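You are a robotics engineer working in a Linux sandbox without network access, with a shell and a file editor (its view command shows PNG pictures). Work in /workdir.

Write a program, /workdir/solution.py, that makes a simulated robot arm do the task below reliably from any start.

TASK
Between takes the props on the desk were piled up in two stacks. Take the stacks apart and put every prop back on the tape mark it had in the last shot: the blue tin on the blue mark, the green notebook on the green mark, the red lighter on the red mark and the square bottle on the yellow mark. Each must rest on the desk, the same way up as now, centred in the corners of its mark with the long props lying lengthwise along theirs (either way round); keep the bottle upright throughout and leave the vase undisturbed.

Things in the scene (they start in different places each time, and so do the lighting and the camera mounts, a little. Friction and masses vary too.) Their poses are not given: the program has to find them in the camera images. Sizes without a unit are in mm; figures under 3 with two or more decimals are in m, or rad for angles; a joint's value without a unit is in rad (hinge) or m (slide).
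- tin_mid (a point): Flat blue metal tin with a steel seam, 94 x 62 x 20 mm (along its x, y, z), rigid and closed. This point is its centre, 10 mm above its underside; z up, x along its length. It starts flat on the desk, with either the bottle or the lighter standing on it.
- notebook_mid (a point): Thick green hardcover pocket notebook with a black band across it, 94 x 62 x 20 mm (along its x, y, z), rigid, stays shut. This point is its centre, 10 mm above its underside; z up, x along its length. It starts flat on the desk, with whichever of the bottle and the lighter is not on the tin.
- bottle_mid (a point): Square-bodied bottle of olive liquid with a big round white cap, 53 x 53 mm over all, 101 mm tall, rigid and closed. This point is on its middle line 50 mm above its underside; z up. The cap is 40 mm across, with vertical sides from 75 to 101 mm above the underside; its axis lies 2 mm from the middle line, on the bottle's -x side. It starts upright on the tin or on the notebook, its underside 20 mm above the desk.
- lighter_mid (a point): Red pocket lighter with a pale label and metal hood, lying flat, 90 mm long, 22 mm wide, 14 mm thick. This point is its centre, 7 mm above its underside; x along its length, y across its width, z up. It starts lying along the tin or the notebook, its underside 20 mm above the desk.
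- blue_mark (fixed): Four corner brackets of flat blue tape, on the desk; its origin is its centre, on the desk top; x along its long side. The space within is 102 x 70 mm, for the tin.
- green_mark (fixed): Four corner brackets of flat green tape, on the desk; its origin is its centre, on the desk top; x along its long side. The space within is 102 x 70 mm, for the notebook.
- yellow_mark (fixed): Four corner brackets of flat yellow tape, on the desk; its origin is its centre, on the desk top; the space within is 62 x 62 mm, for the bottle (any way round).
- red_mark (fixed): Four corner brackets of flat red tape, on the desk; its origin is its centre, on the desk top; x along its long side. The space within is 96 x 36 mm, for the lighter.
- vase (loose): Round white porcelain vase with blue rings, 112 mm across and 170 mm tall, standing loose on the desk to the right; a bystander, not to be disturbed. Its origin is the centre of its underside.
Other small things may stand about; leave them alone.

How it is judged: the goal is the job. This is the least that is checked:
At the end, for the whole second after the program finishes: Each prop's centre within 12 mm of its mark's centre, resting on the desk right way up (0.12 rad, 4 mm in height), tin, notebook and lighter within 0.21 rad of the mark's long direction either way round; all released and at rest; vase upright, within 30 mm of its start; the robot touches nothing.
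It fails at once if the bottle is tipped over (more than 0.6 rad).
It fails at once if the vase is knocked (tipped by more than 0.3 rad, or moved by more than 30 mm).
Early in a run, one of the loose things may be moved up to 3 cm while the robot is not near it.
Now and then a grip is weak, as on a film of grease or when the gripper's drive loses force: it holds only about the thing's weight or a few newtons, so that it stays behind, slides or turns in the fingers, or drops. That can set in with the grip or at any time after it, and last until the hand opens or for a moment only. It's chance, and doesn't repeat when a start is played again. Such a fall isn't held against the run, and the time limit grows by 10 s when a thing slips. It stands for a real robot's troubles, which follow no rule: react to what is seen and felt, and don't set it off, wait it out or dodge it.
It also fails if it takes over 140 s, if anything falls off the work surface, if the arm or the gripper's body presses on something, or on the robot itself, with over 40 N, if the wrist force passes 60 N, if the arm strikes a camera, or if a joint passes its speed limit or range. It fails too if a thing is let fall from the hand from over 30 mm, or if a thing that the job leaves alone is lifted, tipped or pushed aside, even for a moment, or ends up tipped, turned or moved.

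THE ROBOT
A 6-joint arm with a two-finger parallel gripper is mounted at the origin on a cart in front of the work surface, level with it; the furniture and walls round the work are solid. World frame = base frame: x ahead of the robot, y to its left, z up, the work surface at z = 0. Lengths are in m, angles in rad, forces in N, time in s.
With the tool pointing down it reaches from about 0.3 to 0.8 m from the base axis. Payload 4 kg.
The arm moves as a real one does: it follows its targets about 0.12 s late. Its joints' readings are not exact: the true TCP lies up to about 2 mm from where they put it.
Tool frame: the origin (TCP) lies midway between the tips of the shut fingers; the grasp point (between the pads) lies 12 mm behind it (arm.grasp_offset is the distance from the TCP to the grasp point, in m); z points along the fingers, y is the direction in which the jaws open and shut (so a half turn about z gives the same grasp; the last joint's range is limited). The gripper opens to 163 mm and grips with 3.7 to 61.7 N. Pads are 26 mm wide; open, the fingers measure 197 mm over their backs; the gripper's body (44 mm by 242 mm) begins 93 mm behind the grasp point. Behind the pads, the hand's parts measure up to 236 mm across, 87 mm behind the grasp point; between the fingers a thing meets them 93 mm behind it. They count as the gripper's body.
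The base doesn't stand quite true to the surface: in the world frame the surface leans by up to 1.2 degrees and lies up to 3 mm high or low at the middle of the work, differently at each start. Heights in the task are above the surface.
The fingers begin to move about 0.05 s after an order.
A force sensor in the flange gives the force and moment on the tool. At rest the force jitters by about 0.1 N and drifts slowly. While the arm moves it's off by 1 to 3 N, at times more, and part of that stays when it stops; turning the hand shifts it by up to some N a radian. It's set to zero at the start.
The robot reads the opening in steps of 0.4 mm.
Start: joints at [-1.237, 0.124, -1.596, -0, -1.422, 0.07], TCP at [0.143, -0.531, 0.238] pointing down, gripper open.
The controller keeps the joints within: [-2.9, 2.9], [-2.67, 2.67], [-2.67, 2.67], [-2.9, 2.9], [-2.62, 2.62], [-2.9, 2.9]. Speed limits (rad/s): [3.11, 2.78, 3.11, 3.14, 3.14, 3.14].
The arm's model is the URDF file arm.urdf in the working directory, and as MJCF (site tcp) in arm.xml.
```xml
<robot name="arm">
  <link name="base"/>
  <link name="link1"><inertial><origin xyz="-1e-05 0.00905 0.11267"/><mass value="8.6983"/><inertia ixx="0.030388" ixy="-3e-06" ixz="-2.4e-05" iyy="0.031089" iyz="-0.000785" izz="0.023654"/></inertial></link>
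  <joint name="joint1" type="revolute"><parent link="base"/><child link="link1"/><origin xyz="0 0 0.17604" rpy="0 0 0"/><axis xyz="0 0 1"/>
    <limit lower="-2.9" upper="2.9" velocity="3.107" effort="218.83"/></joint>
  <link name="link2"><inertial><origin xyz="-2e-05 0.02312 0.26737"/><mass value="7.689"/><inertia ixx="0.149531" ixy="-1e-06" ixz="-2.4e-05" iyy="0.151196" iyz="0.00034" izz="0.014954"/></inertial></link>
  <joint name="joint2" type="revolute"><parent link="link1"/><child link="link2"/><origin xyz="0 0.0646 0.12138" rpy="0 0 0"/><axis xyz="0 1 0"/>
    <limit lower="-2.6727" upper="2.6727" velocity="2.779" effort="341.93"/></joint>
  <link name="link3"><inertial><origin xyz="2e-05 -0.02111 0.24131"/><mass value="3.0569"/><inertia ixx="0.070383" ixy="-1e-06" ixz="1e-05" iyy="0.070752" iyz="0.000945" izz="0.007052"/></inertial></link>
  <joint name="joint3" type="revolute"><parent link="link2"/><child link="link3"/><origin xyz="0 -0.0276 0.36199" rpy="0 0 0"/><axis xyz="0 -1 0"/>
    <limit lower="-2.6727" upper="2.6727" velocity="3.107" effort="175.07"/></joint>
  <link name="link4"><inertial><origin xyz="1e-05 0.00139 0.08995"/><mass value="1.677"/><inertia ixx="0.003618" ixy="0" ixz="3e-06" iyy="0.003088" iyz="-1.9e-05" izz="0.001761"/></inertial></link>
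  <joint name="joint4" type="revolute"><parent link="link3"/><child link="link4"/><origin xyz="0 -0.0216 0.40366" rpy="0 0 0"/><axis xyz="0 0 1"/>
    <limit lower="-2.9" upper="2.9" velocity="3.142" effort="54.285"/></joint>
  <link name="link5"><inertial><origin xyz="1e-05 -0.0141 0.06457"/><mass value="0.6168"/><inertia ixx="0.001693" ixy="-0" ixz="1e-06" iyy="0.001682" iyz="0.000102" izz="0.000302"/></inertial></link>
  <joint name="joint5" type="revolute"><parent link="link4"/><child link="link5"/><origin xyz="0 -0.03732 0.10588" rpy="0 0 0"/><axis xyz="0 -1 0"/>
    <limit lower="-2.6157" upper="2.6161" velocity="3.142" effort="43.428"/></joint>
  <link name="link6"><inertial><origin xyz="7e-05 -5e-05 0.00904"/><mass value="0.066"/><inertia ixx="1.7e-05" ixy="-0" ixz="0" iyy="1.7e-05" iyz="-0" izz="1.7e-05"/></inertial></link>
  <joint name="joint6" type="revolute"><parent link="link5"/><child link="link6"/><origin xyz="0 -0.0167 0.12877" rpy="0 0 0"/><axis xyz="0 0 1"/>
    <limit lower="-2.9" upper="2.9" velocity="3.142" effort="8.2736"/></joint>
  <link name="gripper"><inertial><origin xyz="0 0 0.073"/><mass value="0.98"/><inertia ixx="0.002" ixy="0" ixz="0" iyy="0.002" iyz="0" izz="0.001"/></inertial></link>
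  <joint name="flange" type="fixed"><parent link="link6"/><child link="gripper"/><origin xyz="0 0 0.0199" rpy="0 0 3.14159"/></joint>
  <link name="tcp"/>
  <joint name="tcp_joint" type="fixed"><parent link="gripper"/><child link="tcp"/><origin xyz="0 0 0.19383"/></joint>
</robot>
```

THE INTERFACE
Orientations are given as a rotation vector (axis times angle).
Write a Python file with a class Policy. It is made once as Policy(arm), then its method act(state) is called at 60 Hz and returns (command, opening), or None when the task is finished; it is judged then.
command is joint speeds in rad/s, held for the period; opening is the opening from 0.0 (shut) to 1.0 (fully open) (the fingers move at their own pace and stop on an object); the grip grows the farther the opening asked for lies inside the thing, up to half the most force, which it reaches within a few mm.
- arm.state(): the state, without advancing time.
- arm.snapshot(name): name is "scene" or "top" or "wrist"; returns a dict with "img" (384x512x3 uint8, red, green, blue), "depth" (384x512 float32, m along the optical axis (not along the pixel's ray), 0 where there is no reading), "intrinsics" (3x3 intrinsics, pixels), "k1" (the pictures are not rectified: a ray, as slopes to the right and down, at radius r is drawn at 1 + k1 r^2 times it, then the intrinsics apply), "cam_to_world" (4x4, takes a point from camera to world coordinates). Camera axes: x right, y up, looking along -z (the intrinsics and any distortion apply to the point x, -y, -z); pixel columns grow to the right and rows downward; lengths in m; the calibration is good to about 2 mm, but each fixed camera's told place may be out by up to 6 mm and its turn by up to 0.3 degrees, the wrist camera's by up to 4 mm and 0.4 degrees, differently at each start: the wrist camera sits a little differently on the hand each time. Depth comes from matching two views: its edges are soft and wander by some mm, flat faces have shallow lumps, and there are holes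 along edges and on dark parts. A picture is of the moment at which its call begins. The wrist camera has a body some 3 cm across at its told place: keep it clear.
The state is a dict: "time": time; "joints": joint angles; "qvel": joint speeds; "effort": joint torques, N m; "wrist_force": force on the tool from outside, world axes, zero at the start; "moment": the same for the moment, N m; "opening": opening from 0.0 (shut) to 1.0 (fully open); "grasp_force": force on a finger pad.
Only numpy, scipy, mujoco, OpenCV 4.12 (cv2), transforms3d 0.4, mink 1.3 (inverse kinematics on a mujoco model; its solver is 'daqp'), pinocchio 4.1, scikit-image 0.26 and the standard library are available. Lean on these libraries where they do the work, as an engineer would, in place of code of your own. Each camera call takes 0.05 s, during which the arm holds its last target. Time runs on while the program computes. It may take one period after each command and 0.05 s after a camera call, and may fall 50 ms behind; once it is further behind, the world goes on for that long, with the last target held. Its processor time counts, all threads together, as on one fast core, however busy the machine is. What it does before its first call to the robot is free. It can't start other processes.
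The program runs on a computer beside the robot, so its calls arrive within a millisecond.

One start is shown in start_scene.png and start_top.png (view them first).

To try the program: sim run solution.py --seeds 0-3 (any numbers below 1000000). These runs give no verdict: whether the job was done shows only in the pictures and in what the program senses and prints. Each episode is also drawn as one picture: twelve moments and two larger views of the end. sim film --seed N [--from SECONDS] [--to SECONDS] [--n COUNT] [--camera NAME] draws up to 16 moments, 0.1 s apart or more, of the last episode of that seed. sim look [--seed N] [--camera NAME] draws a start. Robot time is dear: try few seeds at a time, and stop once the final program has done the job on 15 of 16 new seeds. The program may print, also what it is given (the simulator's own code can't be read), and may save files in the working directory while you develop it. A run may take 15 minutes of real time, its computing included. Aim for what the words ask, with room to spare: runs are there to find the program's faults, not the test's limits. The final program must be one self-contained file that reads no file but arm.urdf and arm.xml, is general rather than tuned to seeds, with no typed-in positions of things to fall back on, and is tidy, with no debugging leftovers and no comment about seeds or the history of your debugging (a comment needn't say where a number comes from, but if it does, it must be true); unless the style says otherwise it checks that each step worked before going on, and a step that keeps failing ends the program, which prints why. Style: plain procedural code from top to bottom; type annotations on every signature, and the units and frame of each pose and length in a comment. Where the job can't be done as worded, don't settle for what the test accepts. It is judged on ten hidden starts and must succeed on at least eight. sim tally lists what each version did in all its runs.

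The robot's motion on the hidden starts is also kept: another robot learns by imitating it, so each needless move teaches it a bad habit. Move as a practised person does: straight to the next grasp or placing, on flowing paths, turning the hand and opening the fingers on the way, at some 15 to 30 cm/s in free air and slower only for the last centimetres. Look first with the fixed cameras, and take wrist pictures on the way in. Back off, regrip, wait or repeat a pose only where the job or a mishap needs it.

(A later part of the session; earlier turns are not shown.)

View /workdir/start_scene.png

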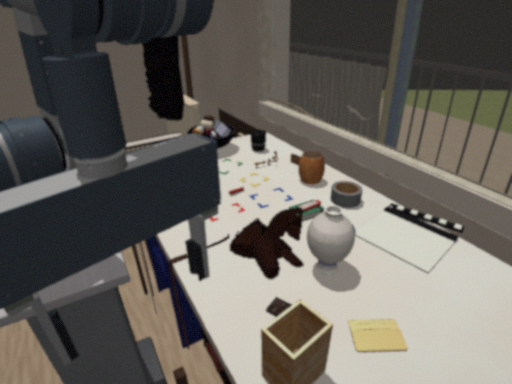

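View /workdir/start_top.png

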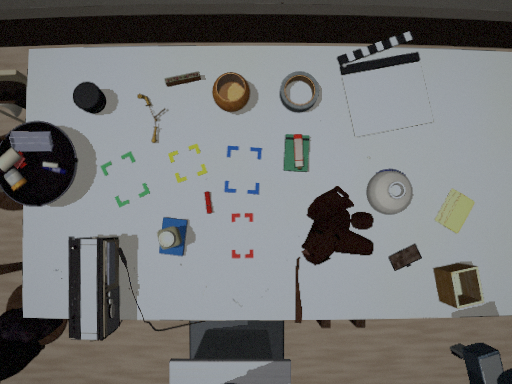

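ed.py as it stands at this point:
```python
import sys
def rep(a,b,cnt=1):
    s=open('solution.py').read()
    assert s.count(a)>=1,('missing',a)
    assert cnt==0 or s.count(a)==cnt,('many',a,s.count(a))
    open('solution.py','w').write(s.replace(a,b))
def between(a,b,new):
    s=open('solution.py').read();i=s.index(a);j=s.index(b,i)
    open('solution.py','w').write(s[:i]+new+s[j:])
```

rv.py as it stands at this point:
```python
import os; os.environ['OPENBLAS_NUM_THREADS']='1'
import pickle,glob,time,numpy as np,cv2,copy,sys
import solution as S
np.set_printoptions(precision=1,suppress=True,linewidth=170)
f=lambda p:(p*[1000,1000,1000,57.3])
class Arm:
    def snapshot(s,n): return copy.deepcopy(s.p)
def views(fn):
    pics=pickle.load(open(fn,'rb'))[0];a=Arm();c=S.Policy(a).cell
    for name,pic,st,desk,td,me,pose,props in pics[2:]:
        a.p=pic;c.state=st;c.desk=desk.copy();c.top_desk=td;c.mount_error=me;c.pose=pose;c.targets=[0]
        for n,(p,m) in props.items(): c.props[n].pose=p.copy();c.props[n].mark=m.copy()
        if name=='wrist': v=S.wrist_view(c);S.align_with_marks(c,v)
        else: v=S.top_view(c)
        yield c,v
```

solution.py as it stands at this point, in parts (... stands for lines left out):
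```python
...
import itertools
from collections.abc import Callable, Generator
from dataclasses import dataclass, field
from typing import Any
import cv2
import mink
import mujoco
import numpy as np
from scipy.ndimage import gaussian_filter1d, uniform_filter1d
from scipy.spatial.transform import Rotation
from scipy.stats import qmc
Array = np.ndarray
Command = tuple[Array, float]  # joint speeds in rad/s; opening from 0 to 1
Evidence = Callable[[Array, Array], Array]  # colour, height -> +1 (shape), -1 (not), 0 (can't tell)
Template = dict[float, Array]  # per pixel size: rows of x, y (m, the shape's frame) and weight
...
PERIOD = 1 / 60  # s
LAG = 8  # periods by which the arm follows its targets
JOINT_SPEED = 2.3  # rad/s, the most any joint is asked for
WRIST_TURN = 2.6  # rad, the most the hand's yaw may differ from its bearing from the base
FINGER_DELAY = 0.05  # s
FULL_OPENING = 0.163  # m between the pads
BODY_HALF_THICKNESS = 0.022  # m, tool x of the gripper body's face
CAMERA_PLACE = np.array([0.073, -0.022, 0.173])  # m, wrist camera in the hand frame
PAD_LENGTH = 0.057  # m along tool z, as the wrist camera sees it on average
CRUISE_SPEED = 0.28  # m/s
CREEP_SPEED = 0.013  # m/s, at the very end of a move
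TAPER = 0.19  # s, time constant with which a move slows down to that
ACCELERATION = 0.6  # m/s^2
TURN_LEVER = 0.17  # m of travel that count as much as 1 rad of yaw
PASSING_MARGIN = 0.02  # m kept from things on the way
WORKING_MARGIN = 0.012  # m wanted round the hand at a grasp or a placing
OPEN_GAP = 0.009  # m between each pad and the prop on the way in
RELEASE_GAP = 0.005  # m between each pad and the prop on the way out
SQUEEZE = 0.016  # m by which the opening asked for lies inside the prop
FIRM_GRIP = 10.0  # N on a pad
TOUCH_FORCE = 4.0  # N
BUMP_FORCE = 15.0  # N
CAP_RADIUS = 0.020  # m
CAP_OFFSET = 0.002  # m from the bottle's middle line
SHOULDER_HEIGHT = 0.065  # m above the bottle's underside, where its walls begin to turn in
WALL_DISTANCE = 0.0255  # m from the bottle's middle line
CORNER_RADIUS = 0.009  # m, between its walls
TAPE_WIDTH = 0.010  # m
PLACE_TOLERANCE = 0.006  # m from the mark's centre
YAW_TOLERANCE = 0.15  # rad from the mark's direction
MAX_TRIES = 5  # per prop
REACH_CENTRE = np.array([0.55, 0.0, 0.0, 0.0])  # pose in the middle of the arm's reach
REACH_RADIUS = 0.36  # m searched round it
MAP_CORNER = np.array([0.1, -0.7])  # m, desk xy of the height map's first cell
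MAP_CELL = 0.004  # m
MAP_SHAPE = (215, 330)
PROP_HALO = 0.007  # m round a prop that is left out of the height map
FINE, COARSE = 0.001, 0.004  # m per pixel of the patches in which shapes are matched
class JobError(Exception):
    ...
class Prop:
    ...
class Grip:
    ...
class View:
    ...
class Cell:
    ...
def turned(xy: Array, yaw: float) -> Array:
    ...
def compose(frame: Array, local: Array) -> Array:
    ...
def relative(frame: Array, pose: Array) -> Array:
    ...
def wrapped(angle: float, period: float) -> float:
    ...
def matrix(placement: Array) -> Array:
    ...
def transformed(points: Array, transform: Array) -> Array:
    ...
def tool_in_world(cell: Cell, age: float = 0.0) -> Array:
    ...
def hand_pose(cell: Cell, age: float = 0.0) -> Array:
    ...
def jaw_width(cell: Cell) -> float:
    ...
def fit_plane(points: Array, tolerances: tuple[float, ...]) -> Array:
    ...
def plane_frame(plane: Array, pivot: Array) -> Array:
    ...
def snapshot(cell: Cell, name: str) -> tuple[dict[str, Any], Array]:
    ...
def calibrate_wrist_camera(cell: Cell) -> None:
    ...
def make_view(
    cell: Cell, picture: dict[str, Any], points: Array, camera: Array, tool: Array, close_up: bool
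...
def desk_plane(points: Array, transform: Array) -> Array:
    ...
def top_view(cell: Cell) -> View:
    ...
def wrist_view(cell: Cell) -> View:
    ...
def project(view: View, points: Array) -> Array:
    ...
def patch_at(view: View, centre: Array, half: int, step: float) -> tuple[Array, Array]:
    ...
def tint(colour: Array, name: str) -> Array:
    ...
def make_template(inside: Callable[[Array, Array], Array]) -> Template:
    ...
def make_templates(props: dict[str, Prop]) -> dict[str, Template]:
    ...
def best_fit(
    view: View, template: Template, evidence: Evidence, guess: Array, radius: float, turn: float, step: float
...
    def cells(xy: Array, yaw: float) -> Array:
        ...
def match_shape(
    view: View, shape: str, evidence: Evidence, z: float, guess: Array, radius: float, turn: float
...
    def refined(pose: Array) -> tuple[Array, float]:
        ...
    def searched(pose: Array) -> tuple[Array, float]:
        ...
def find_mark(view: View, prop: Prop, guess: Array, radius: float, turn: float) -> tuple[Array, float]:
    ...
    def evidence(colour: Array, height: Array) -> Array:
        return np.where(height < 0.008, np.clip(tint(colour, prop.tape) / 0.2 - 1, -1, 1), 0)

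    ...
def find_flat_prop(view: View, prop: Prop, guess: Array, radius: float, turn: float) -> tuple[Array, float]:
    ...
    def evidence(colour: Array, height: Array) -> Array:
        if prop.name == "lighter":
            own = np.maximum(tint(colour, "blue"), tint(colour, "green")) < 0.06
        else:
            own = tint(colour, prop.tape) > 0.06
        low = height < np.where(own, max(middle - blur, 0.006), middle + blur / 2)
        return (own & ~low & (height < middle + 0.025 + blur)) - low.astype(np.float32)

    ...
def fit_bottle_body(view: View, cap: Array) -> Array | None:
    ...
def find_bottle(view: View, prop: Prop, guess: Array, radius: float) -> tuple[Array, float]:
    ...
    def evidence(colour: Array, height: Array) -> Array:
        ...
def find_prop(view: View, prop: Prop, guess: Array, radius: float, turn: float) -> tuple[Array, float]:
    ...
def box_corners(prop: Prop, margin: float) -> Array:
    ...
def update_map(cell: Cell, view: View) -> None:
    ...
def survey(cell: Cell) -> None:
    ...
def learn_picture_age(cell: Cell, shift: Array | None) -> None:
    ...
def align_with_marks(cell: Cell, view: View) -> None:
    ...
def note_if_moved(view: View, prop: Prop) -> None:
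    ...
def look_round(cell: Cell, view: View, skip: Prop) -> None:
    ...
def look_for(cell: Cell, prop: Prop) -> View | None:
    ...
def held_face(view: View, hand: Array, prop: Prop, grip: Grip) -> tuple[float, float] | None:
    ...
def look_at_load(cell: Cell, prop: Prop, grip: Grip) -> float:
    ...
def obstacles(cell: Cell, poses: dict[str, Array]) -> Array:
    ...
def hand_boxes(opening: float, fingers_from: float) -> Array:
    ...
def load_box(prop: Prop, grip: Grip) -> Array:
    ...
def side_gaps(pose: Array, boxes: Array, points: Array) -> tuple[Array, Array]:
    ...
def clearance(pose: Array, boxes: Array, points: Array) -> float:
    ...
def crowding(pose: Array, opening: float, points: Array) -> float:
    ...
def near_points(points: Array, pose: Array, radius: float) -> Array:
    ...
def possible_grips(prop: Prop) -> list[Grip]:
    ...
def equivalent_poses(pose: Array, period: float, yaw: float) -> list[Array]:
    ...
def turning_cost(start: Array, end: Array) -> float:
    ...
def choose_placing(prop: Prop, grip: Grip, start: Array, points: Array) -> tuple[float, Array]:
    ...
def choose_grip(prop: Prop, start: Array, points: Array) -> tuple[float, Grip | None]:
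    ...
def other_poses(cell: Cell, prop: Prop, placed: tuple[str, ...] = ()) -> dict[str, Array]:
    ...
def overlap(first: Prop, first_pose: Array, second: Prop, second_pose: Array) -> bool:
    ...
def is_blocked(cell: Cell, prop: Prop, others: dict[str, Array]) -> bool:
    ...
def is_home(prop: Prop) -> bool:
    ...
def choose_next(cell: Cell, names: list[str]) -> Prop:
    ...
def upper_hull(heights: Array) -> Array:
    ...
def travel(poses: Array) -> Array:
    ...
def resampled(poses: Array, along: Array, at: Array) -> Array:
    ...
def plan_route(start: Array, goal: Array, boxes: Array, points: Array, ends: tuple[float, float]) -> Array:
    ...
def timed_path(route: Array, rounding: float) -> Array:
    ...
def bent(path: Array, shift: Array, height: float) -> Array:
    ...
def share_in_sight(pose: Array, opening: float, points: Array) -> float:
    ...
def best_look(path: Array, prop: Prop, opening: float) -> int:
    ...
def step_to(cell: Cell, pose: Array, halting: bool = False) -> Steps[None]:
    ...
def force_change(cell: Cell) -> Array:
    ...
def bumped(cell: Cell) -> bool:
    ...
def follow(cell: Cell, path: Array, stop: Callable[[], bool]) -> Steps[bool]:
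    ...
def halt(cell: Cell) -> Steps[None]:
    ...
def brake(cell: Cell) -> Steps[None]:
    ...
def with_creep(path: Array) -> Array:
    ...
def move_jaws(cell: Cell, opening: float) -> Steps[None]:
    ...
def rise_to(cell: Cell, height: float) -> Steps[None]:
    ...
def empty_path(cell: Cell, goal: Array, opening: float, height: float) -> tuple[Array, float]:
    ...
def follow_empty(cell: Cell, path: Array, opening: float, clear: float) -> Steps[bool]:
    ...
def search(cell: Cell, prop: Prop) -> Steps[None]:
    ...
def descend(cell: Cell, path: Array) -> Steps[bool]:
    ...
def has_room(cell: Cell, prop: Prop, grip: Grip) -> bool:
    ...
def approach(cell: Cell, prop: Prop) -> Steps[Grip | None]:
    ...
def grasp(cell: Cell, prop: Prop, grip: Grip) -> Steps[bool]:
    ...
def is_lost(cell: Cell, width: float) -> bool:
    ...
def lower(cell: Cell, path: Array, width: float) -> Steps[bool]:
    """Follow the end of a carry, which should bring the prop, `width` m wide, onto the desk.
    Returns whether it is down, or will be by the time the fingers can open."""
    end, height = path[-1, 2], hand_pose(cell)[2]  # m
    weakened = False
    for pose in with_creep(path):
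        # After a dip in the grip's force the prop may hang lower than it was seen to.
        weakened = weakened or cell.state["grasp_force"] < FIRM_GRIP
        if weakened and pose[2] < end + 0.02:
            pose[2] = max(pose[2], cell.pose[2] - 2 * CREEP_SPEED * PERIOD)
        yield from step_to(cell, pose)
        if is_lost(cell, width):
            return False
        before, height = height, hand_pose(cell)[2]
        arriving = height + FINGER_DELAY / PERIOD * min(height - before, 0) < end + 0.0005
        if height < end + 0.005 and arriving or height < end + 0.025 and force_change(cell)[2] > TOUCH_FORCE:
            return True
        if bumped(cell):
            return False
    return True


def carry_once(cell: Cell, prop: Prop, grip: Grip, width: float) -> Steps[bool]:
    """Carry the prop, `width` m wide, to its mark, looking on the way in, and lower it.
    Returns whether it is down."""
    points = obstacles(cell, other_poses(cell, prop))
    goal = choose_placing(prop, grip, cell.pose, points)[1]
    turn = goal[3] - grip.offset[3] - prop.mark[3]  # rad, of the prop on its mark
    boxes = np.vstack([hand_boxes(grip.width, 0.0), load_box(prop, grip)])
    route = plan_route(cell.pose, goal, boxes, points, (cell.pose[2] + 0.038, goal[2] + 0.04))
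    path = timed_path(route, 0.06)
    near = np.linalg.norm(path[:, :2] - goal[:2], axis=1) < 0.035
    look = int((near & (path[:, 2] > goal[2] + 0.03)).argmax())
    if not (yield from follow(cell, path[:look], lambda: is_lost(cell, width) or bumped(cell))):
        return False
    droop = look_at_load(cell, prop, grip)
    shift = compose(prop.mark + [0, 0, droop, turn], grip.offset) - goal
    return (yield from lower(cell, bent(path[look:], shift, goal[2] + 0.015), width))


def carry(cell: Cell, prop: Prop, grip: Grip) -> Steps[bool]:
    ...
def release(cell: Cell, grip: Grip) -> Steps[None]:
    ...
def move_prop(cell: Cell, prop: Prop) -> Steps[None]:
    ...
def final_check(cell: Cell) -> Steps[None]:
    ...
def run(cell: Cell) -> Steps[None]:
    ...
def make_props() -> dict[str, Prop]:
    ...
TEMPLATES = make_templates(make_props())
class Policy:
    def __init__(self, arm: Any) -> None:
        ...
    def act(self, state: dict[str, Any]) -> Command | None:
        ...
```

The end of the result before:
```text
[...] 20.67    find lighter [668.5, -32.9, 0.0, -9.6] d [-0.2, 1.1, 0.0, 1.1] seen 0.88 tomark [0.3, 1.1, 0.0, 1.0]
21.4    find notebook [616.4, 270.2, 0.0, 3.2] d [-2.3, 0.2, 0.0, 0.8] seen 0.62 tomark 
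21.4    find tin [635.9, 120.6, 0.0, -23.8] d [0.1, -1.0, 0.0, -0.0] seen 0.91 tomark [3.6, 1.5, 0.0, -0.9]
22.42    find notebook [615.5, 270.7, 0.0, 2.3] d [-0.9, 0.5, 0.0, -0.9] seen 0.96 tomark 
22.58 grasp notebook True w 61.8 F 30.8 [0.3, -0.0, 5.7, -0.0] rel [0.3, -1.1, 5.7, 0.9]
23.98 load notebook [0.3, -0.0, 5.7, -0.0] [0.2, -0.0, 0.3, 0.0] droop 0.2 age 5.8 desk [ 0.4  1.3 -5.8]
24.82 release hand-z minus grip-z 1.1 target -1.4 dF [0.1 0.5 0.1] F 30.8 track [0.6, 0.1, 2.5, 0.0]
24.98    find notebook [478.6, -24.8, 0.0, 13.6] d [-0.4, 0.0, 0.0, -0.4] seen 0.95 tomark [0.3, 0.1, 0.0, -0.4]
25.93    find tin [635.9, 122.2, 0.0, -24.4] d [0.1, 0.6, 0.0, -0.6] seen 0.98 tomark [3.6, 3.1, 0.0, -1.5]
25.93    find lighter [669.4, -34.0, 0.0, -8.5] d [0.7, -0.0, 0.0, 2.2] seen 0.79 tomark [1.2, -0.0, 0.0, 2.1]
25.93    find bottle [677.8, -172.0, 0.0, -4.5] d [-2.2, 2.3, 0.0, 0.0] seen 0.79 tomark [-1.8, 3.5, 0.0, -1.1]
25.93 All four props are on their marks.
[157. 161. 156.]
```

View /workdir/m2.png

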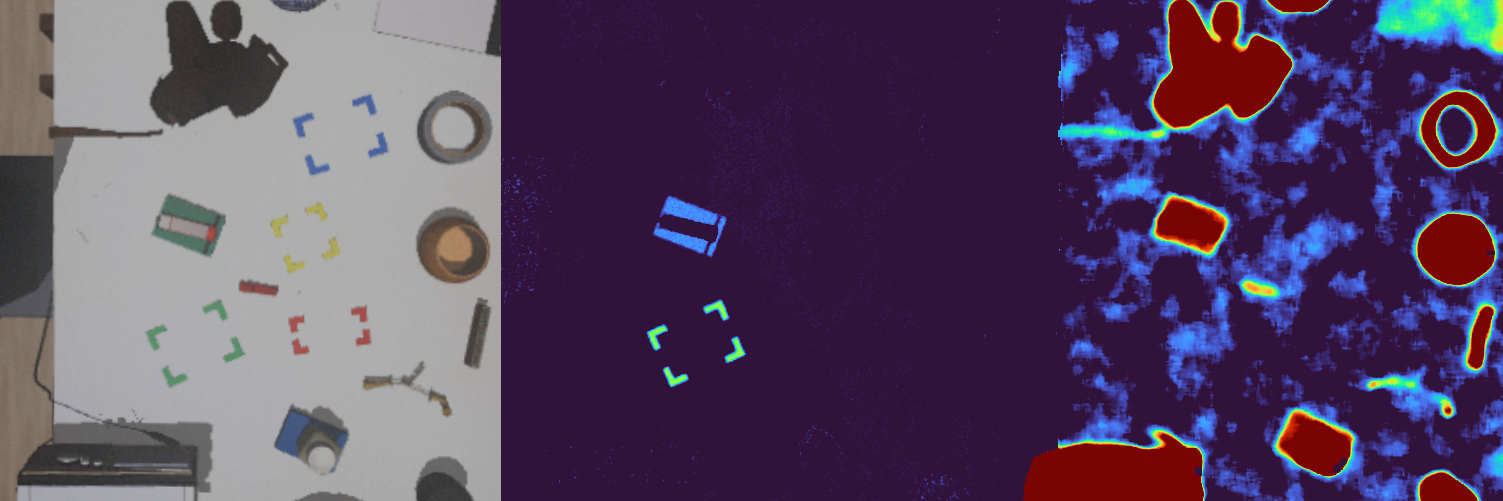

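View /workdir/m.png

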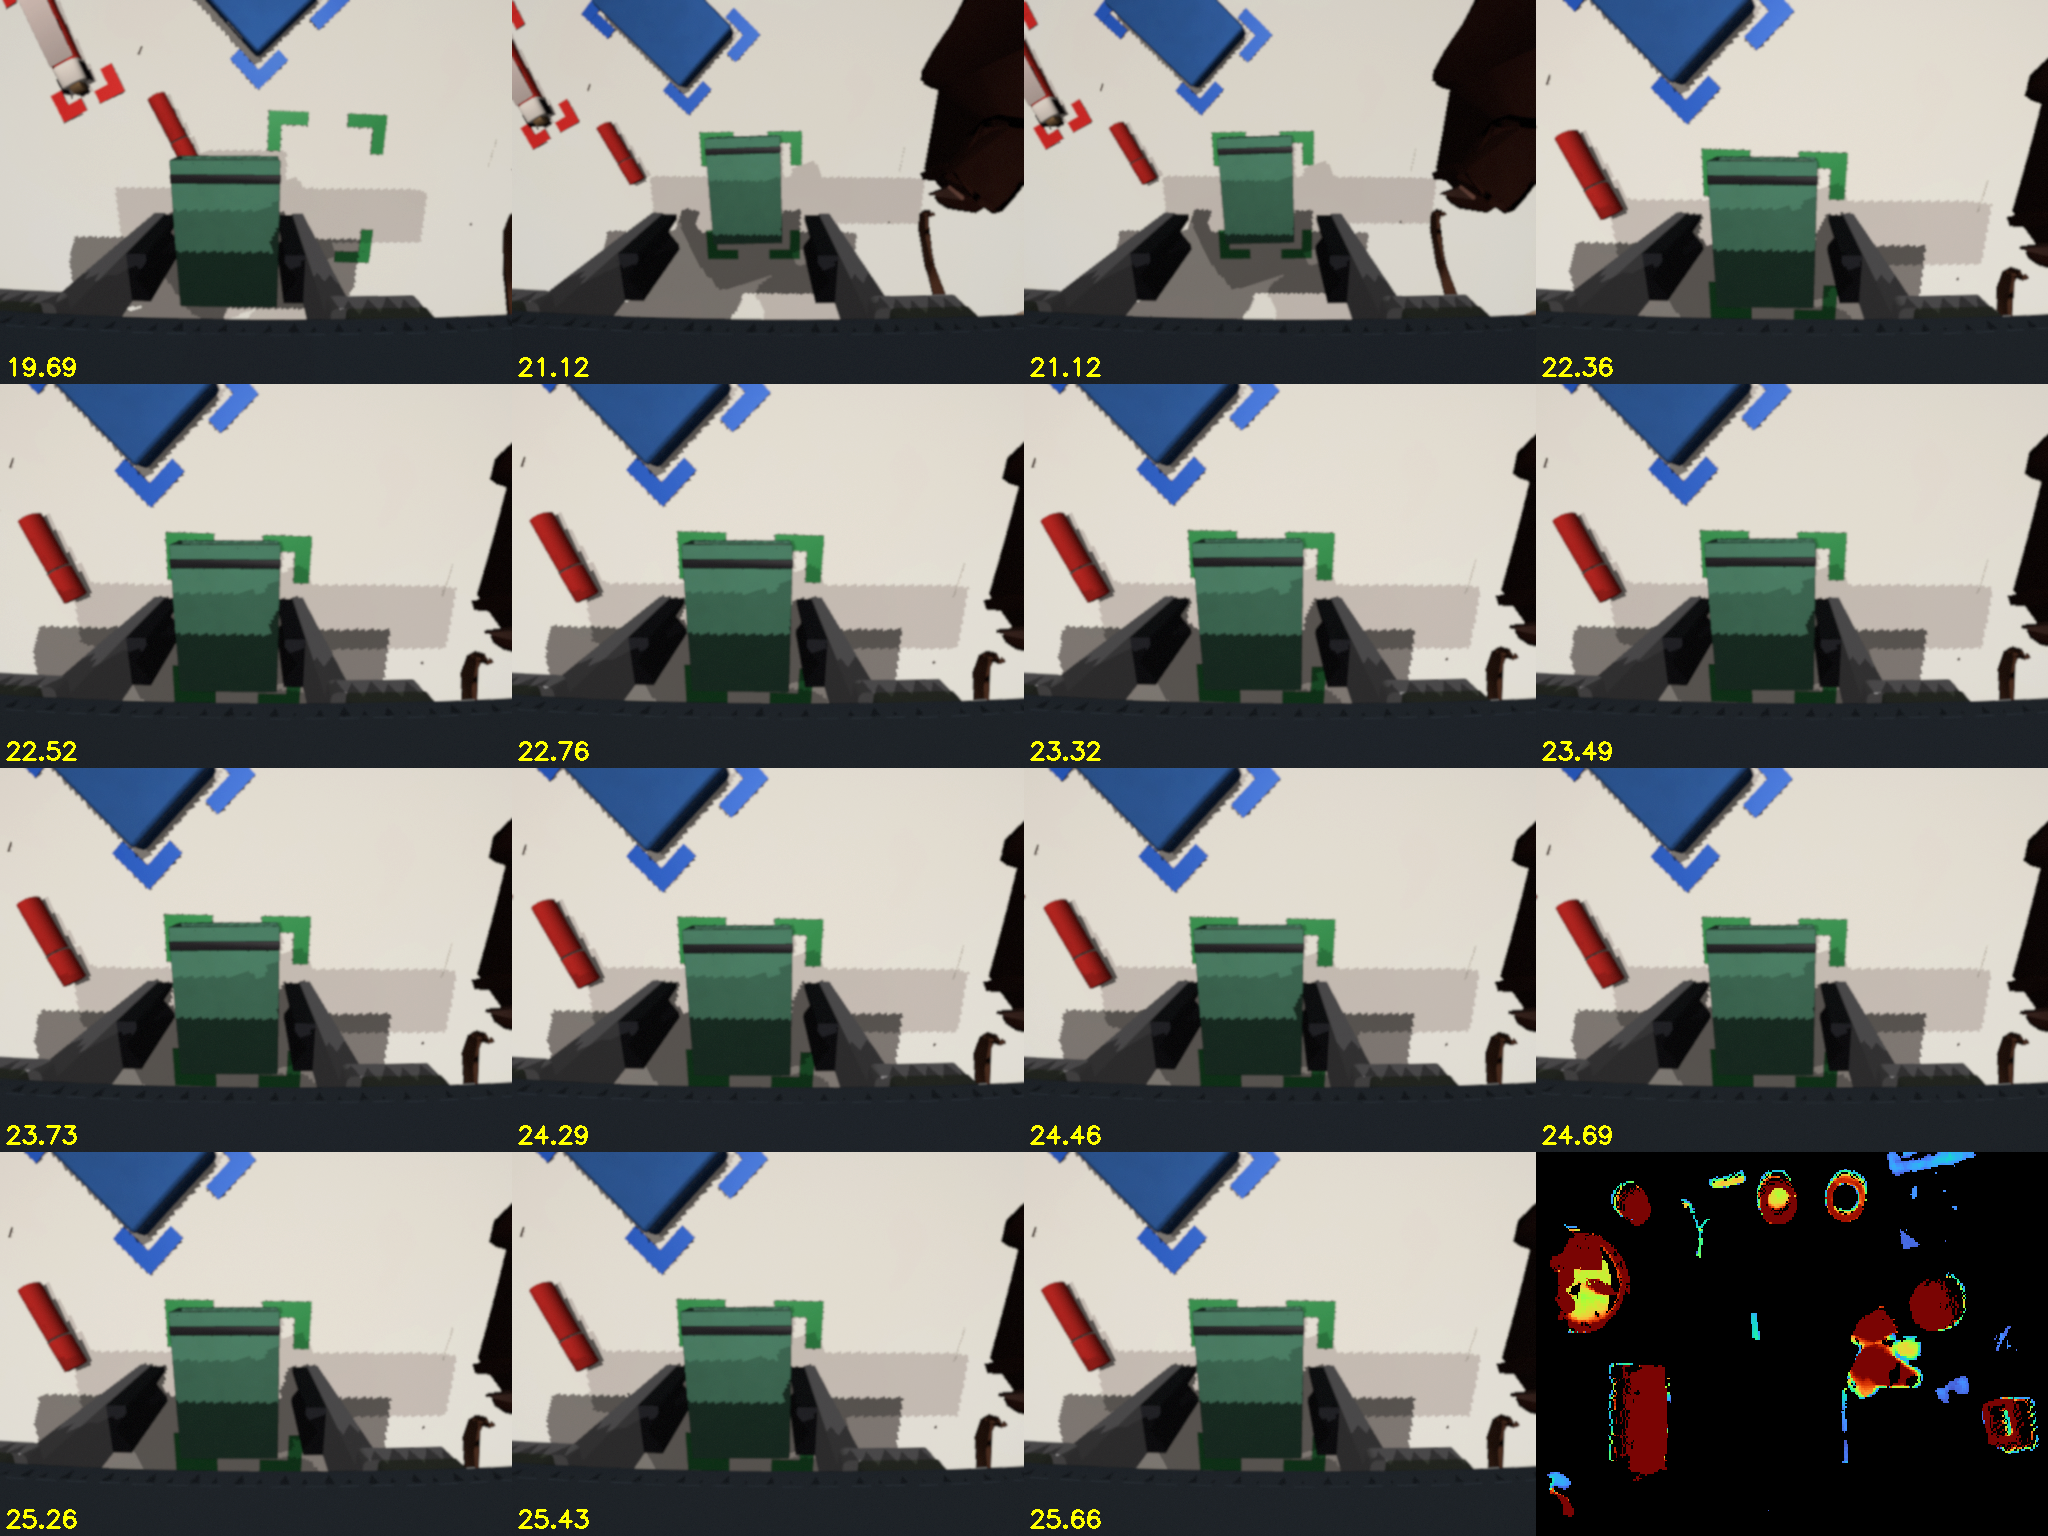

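```bash
cd /workdir; cat > e.py <<'E'
from ed import *
rep('''        return np.where(height < 0.008, np.clip(tint(colour, prop.tape) / 0.2 - 1, -1, 1), 0)
''','''        flat = height < 0.008
        strength = np.where(flat, tint(colour, prop.tape), 0)
        # Glare washes the tape out, so its edge is put at half of the strongest tint about.
        edge = np.clip(cv2.medianBlur(strength, 3).max() / 2, 0.06, 0.25)
        return np.clip(2.5 * (strength / edge - 1), -1, 1) * flat
''')
rep('< 0.06\n        else:\n            own = tint(colour, prop.tape) > 0.06','< 0.05\n        else:\n            own = tint(colour, prop.tape) > 0.05')
between('    end, height = path[-1, 2]','def carry_once','''    end, height = path[-1, 2], hand_pose(cell)[2]  # m
    summit, weakened = path[:, 2].argmax(), False
    for index, pose in enumerate(with_creep(path)):
        landing = index > summit and pose[2] < end + 0.02
        # After a dip in the grip's force the prop may hang lower than it was seen to.
        weakened = weakened or cell.state["grasp_force"] < FIRM_GRIP
        if landing and weakened:
            pose[2] = max(pose[2], cell.pose[2] - 2 * CREEP_SPEED * PERIOD)
        yield from step_to(cell, pose)
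        before, height = height, hand_pose(cell)[2]
        if is_lost(cell, width):
            return False
        arriving = height + FINGER_DELAY / PERIOD * min(height - before, 0) < end + 0.0005
        if landing and (arriving and height < end + 0.005 or force_change(cell)[2] > TOUCH_FORCE):
            return True
        if bumped(cell):
            return False
    return True


''')
rep('''        if landing and (arriving and height < end + 0.005 or force_change(cell)[2] > TOUCH_FORCE):
            return True
''','''        touched = force_change(cell)[2] > TOUCH_FORCE
        if landing and (arriving and height < end + 0.005 or touched and height < end + 0.025):
            return True
''')
E
python e.py; cat > sv.py <<'E'
from rv import *
_fm=S.find_mark;_fp=S.find_prop;O=[]
def fm(*a):
    r=_fm(*a);O.append('%s %.2f'%(a[1].tape,r[1]));return r
def fp(*a):
    r=_fp(*a);O.append('%s %.2f'%(a[1].name,r[1]));return r
S.find_mark=fm;S.find_prop=fp
seen=set()
for fn in sorted(glob.glob('old/r_*')+glob.glob('data/r_*')):
  pics=pickle.load(open(fn,'rb'))[0];key=pics[1][1]['cam_to_world'][0,3]
  if key in seen: continue
  seen.add(key)
  for haze in (0,.35):
    a=Arm();c=S.Policy(a).cell;a.p=copy.deepcopy(pics[1][1]);c.state=pics[1][2];O.clear()
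    im=a.p['img'].astype('f');a.p['img']=(im*(1-haze)+haze*np.median(im[115:285,85:341].reshape(-1,3),0)).astype('uint8')
    try: S.survey(c)
    except Exception as e: O.append(repr(e))
    print(fn[-12:-4],haze,*O)
E
python sv.py; cat > b.py <<'E'
from rv import *
for fn in sorted(glob.glob('data/r_*')+glob.glob('old/r_17992193*')+glob.glob('old/r_17992194*')):
    prev=None
    for c,v in views(fn):
        b=c.props['bottle'];h=S.hand_pose(c)
        if v.close_up and np.linalg.norm(b.pose[:2]-h[:2])<.008 and h[2]<.11:
            p,s=S.find_prop(v,b,b.pose,.045,.5);cap=S.compose(p,np.r_[b.handle,0,0])
            print(fn[-12:-4],'z %.0f'%(h[2]*1000),'cap-hand',f(S.relative(h,cap))[:2],'body-hand',f(S.relative(h,p))[:2],'pred',f(S.relative(h,b.pose))[:2],'hand-mark',f(S.relative(h,b.mark))[:2] if h[2]<.09 else '')
E
python b.py
```

```text
9605.218 0 blue 0.73 green 0.60 red 0.91 yellow 0.73 tin 0.49 notebook 0.57 bottle 0.93 bottle 0.00 lighter 0.91
9605.218 0.35 blue 0.68 green 0.65 red 0.72 yellow 0.67 tin 0.48 notebook 0.48 bottle 0.93 bottle 0.00 lighter 0.93
9613.739 0 blue 0.76 green 0.76 red 0.91 yellow 0.84 tin 0.66 notebook 0.48 bottle 0.00 bottle 0.75 lighter 0.75
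9613.739 0.35 blue 0.66 green 0.69 red 0.64 yellow 0.61 tin 0.68 notebook 0.44 bottle 0.00 bottle 0.77 lighter 0.80
9618.218 0 blue 0.66 green 0.46 red 0.86 yellow 0.82 tin 0.66 notebook 0.40 bottle 0.00 bottle 0.96 lighter 0.82
9618.218 0.35 blue 0.60 green 0.55 red 0.53 yellow 0.68 tin 0.64 notebook 0.27 bottle 0.00 bottle 0.98 lighter 0.86
9618.619 0 blue 0.75 green 0.61 red 0.89 yellow 0.86 tin 0.46 notebook 0.52 bottle 1.00 bottle 0.00 lighter 0.91
9618.619 0.35 blue 0.60 green 0.58 red 0.69 yellow 0.64 tin 0.46 notebook 0.47 bottle 1.00 bottle 0.00 lighter 0.93
9620.524 0 blue 0.64 green 0.56 red 0.81 yellow 0.76 tin 0.47 notebook 0.50 bottle 0.91 bottle 0.00 lighter 0.93
9620.524 0.35 blue 0.66 green 0.58 red 0.69 yellow 0.72 tin 0.37 notebook 0.40 bottle 0.96 bottle 0.00 lighter 0.98
9659.225 0 blue 0.64 green 0.68 red 0.84 yellow 0.83 tin 0.58 notebook 0.40 bottle 0.00 bottle 0.96 lighter 0.91
9659.225 0.35 blue 0.66 green 0.71 red 0.58 yellow 0.77 tin 0.57 notebook 0.34 bottle 0.00 bottle 0.95 lighter 0.95
8142.519 0 blue 0.77 green 0.61 red 0.90 yellow 0.86 tin 0.66 notebook 0.40 bottle 0.00 bottle 0.98 lighter 0.75
8142.519 0.35 blue 0.66 green 0.60 red 0.70 yellow 0.65 tin 0.63 notebook 0.35 bottle 0.00 bottle 0.98 lighter 0.80
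8143.164 0 blue 0.81 green 0.65 red 0.92 yellow 0.88 tin 0.68 notebook 0.43 bottle 0.00 bottle 0.98 lighter 0.77
8143.164 0.35 blue 0.70 green 0.55 red 0.74 yellow 0.70 tin 0.68 notebook 0.40 bottle 0.00 bottle 0.98 lighter 0.80
8364.730 0 blue 0.69 green 0.45 red 0.86 yellow 0.80 tin 0.48 notebook 0.52 bottle 0.93 bottle 0.00 lighter 0.86
8364.730 0.35 blue 0.60 green 0.52 red 0.60 yellow 0.56 tin 0.46 notebook 0.46 bottle 0.96 bottle 0.00 lighter 0.91
8535.654 0 blue 0.74 green 0.61 red 0.90 yellow 0.74 tin 0.44 notebook 0.50 bottle 0.95 bottle 0.00 lighter 0.80
8535.654 0.35 blue 0.66 green 0.62 red 0.68 yellow 0.69 tin 0.42 notebook 0.46 bottle 0.95 bottle 0.00 lighter 0.86
8799.403 0 blue 0.65 green 0.63 red 0.87 yellow 0.85 tin 0.59 notebook 0.40 bottle 0.00 bottle 0.86 lighter 0.66
8799.403 0.35 blue 0.67 green 0.69 red 0.63 yellow 0.67 tin 0.56 notebook 0.38 bottle 0.00 bottle 0.84 lighter 0.80
8804.852 0 blue 0.72 green 0.70 red 0.89 yellow 0.81 tin 0.50 notebook 0.61 bottle 0.82 bottle 0.00 lighter 0.80
8804.852 0.35 blue 0.64 green 0.67 red 0.64 yellow 0.62 tin 0.48 notebook 0.56 bottle 0.82 bottle 0.00 lighter 0.91
8807.943 0 blue 0.72 green 0.66 red 0.89 yellow 0.91 tin 0.43 notebook 0.58 bottle 0.82 bottle 0.00 lighter 0.80
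8807.943 0.35 blue 0.64 green 0.62 red 0.69 yellow 0.72 tin 0.40 notebook 0.53 bottle 0.84 bottle 0.00 lighter 0.88
8947.321 0 blue 0.75 green 0.68 red 0.92 yellow 0.85 tin 0.65 notebook 0.53 bottle 0.00 bottle 0.96 lighter 0.86
8947.321 0.35 blue 0.63 green 0.72 red 0.70 yellow 0.62 tin 0.64 notebook 0.48 bottle 0.00 bottle 0.98 lighter 0.86
8952.425 0 blue 0.74 green 0.61 red 0.92 yellow 0.74 tin 0.65 notebook 0.43 bottle 0.00 bottle 0.98 lighter 0.86
8952.425 0.35 blue 0.74 green 0.67 red 0.64 yellow 0.66 tin 0.65 notebook 0.30 bottle 0.00 bottle 1.00 lighter 0.84
8959.149 0 blue 0.69 green 0.50 red 0.83 yellow 0.76 tin 0.65 notebook 0.46 bottle 0.00 bottle 0.77 lighter 0.82
8959.149 0.35 blue 0.67 green 0.59 red 0.53 yellow 0.72 tin 0.60 notebook 0.32 bottle 0.00 bottle 0.79 lighter 0.82
8961.159 0 blue 0.85 green 0.55 red 0.91 yellow 0.90 tin 0.65 notebook 0.37 bottle 0.00 bottle 0.96 lighter 0.77
8961.159 0.35 blue 0.69 green 0.54 red 0.63 yellow 0.67 tin 0.62 notebook 0.31 bottle 0.00 bottle 0.96 lighter 0.82
9005.114 0 blue 0.73 green 0.64 red 0.93 yellow 0.82 tin 0.48 notebook 0.55 bottle 0.95 bottle 0.00 lighter 0.95
9005.114 0.35 blue 0.67 green 0.61 red 0.69 yellow 0.65 tin 0.48 notebook 0.50 bottle 0.00 bottle 0.00 JobError('the bottle is not to be seen on a stack')
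9013.957 0 blue 0.68 green 0.61 red 0.85 yellow 0.85 tin 0.63 notebook 0.43 bottle 0.00 bottle 0.98 lighter 0.86
9013.957 0.35 blue 0.70 green 0.66 red 0.56 yellow 0.75 tin 0.61 notebook 0.13 bottle 0.00 bottle 0.98 lighter 0.89
9016.800 0 blue 0.77 green 0.68 red 0.93 yellow 0.82 tin 0.45 notebook 0.62 bottle 1.00 bottle 0.00 lighter 0.93
9016.800 0.35 blue 0.67 green 0.66 red 0.76 yellow 0.61 tin 0.45 notebook 0.56 bottle 1.00 bottle 0.00 lighter 0.95
9022.323 0 blue 0.62 green 0.64 red 0.81 yellow 0.66 tin 0.48 notebook 0.55 bottle 0.93 bottle 0.00 lighter 0.89
9022.323 0.35 blue 0.66 green 0.66 red 0.64 yellow 0.67 tin 0.46 notebook 0.51 bottle 0.95 bottle 0.00 lighter 0.96
9347.998 0 blue 0.54 green 0.53 red 0.79 yellow 0.74 tin 0.57 notebook 0.50 bottle 0.00 bottle 0.86 lighter 0.80
9347.998 0.35 blue 0.59 green 0.61 red 0.56 yellow 0.72 tin 0.56 notebook 0.38 bottle 0.00 bottle 0.86 lighter 0.80
9353.704 0 blue 0.73 green 0.51 red 0.88 yellow 0.79 tin 0.66 notebook 0.41 bottle 0.00 bottle 0.95 lighter 0.79
9353.704 0.35 blue 0.59 green 0.42 red 0.63 yellow 0.54 tin 0.62 notebook 0.36 bottle 0.00 bottle 0.93 lighter 0.84
9365.713 0 blue 0.76 green 0.58 red 0.83 yellow 0.81 tin 0.47 notebook 0.55 bottle 0.96 bottle 0.00 lighter 0.91
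9365.713 0.35 blue 0.55 green 0.44 red 0.66 yellow 0.53 tin 0.47 notebook 0.52 bottle 0.95 bottle 0.00 lighter 0.95
9378.117 0 blue 0.63 green 0.67 red 0.86 yellow 0.86 tin 0.61 notebook 0.49 bottle 0.00 bottle 0.96 lighter 0.88
9378.117 0.35 blue 0.64 green 0.64 red 0.58 yellow 0.69 tin 0.60 notebook 0.42 bottle 0.00 bottle 0.98 lighter 0.88
9425.434 0 blue 0.51 green 0.54 red 0.82 yellow 0.67 tin 0.44 notebook 0.55 bottle 0.91 bottle 0.00 lighter 0.96
9425.434 0.35 blue 0.56 green 0.60 red 0.47 yellow 0.60 tin 0.50 notebook 0.50 bottle 0.96 bottle 0.00 lighter 0.98
9425.569 0 blue 0.72 green 0.72 red 0.94 yellow 0.88 tin 0.69 notebook 0.47 bottle 0.00 bottle 0.55 lighter 0.79
9425.569 0.35 blue 0.67 green 0.74 red 0.62 yellow 0.68 tin 0.66 notebook 0.43 bottle 0.00 bottle 0.55 lighter 0.88
9448.622 0 blue 0.75 green 0.55 red 0.89 yellow 0.77 tin 0.66 notebook 0.35 bottle 0.00 bottle 0.98 lighter 0.73
9448.622 0.35 blue 0.73 green 0.57 red 0.61 yellow 0.66 tin 0.63 notebook 0.29 bottle 0.00 bottle 0.98 lighter 0.80
9605.218 z 100 cap-hand [0.2 0.5] body-hand [0.7 2.5] pred [0.4 1.7] hand-mark 
9605.218 z 82 cap-hand [0.2 0.5] body-hand [0.5 2.1] pred [1.6 0.6] hand-mark [1.2 0.3]
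9613.739 z 99 cap-hand [-1.2  3.2] body-hand [0.3 3.1] pred [0.6 0.6] hand-mark 
9613.739 z 80 cap-hand [-1.1  2.9] body-hand [0.3 3.4] pred [ 0.6 -0.7] hand-mark [ 0.3 -1.3]
9618.218 z 100 cap-hand [0.7 0.2] body-hand [2.1 0.6] pred [ 0.8 -1.9] hand-mark 
9618.218 z 81 cap-hand [ 1.2 -0.8] body-hand [2.8 0.3] pred [2.6 0.8] hand-mark [1.9 1. ]
9618.619 z 99 cap-hand [-1.8  1.4] body-hand [-0.3  2. ] pred [0.3 1.7] hand-mark 
9618.619 z 81 cap-hand [-2.  2.] body-hand [-0.5  2.4] pred [0.1 1. ] hand-mark [-0.4  1.4]
9659.225 z 100 cap-hand [0.8 0.1] body-hand [2.  1.2] pred [1.6 1.3] hand-mark 
9659.225 z 80 cap-hand [1.1 0.8] body-hand [2.1 1.6] pred [2.7 1.2] hand-mark [1.8 1.1]
9347.998 z 100 cap-hand [ 0.1 -0.5] body-hand [ 1.7 -0.5] pred [ 2.  -0.9] hand-mark 
9347.998 z 81 cap-hand [ 1.1 -0.8] body-hand [ 2.6 -0.2] pred [ 1.2 -0.9] hand-mark [ 0.2 -0.9]
9353.704 z 101 cap-hand [-1.2  0.2] body-hand [0.3 0.1] pred [-0.1  0.4] hand-mark 
9353.704 z 81 cap-hand [-1.  -0.6] body-hand [ 0.5 -0.4] pred [0.8 0.5] hand-mark [ 0.1 -0.1]
9365.713 z 99 cap-hand [ 0.6 -0. ] body-hand [ 2.1 -0.1] pred [ 2.1 -0.1] hand-mark 
9365.713 z 81 cap-hand [ 1.2 -0.4] body-hand [ 2.8 -0.4] pred [2.8 1.3] hand-mark [2.4 1.1]
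9378.117 z 100 cap-hand [ 1.4 -0.9] body-hand [2.5 0.9] pred [1.5 2.1] hand-mark 
9378.117 z 81 cap-hand [0.1 0.4] body-hand [1.5 1. ] pred [2.6 0.3] hand-mark [2.1 0.3]
9425.434 z 100 cap-hand [1.1 0.1] body-hand [ 2.7 -0.3] pred [ 2.3 -1.8] hand-mark 
9425.434 z 82 cap-hand [1. 0.] body-hand [ 2.5 -0.3] pred [ 1.3 -0. ] hand-mark [ 0.3 -0.3]
9425.569 z 100 cap-hand [ 0.6 -0.3] body-hand [1.4 1.7] pred [1.6 1.6] hand-mark 
9425.569 z 81 cap-hand [1.2 0.7] body-hand [1.9 2. ] pred [ 2.  -0.2] hand-mark [1.6 0.1]
9448.622 z 101 cap-hand [-0.3  0.6] body-hand [0.8 2.2] pred [ 1.1 -1.1] hand-mark 
9448.622 z 82 cap-hand [0.5 1.5] body-hand [1.5 3.1] pred [ 3.1 -1. ] hand-mark [ 2.2 -1.6]
```

```bash
cd /workdir; cat > b2.py <<'E'
from rv import *
T=[]
for fn in ['data/r_1799219613.739.pkl','data/r_1799219618.619.pkl','old/r_1799219448.622.pkl']:
    for c,v in views(fn):
        b=c.props['bottle'];h=S.hand_pose(c)
        if v.close_up and abs(h[2]-b.pose[2]-.08)<.05 and (np.linalg.norm(b.pose[:2]-h[:2])<.008 or c.state['grasp_force']>5 and h[2]>.1):
            p,s=S.find_prop(v,b,np.r_[h[:2],h[2]-.08,0],.045,.5);cap=S.compose(p,np.r_[b.handle,0,0])
            col,H=S.patch_at(v,h+[0,0,.02,0],140,.00025)
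            a=np.clip(col[...,::-1]*190,0,255).astype('uint8');e=cv2.applyColorMap(np.clip(np.nan_to_num(H-h[2]+.015)/.045*255,0,255).astype('uint8'),cv2.COLORMAP_TURBO)
            for im in(a,e): cv2.circle(im,(140,140),80,(255,0,255));cv2.circle(im,tuple((140+(cap-h)[:2]*4000).astype(int)),80,(0,255,0))
            T+=[a,e];print(c.mount_error*1000,f(cap-h))
while len(T)%6:T.append(T[0]*0)
cv2.imwrite('m.png',np.vstack([np.hstack(T[i:i+6]) for i in range(0,len(T),6)]))
E
python b2.py
```

View /workdir/m.png

```text
[ 1.  -0.3 -0.7] [ -1.2   3.  -80.   -2.4]
[ 1.  -0.3 -0.7] [ -3.9  -2.8 -80.   -2.7]
[ 1.  -0.3 -0.7] [ -0.5   3.  -80.   -2.2]
[4.3 0.3 0.8] [ -2.    1.5 -80.   13.4]
[4.3 0.3 0.8] [ -3.    1.7 -80.   13.6]
[4.3 0.3 0.8] [ -1.1   2.3 -80.   12.6]
[-2.  -0.6 -0.7] [  0.2   0.2 -80.   31.8]
[-2.  -0.6 -0.7] [  0.2  -2.2 -80.   31.9]
[-2.  -0.6 -0.7] [  1.3   1.4 -80.   31.9]
```

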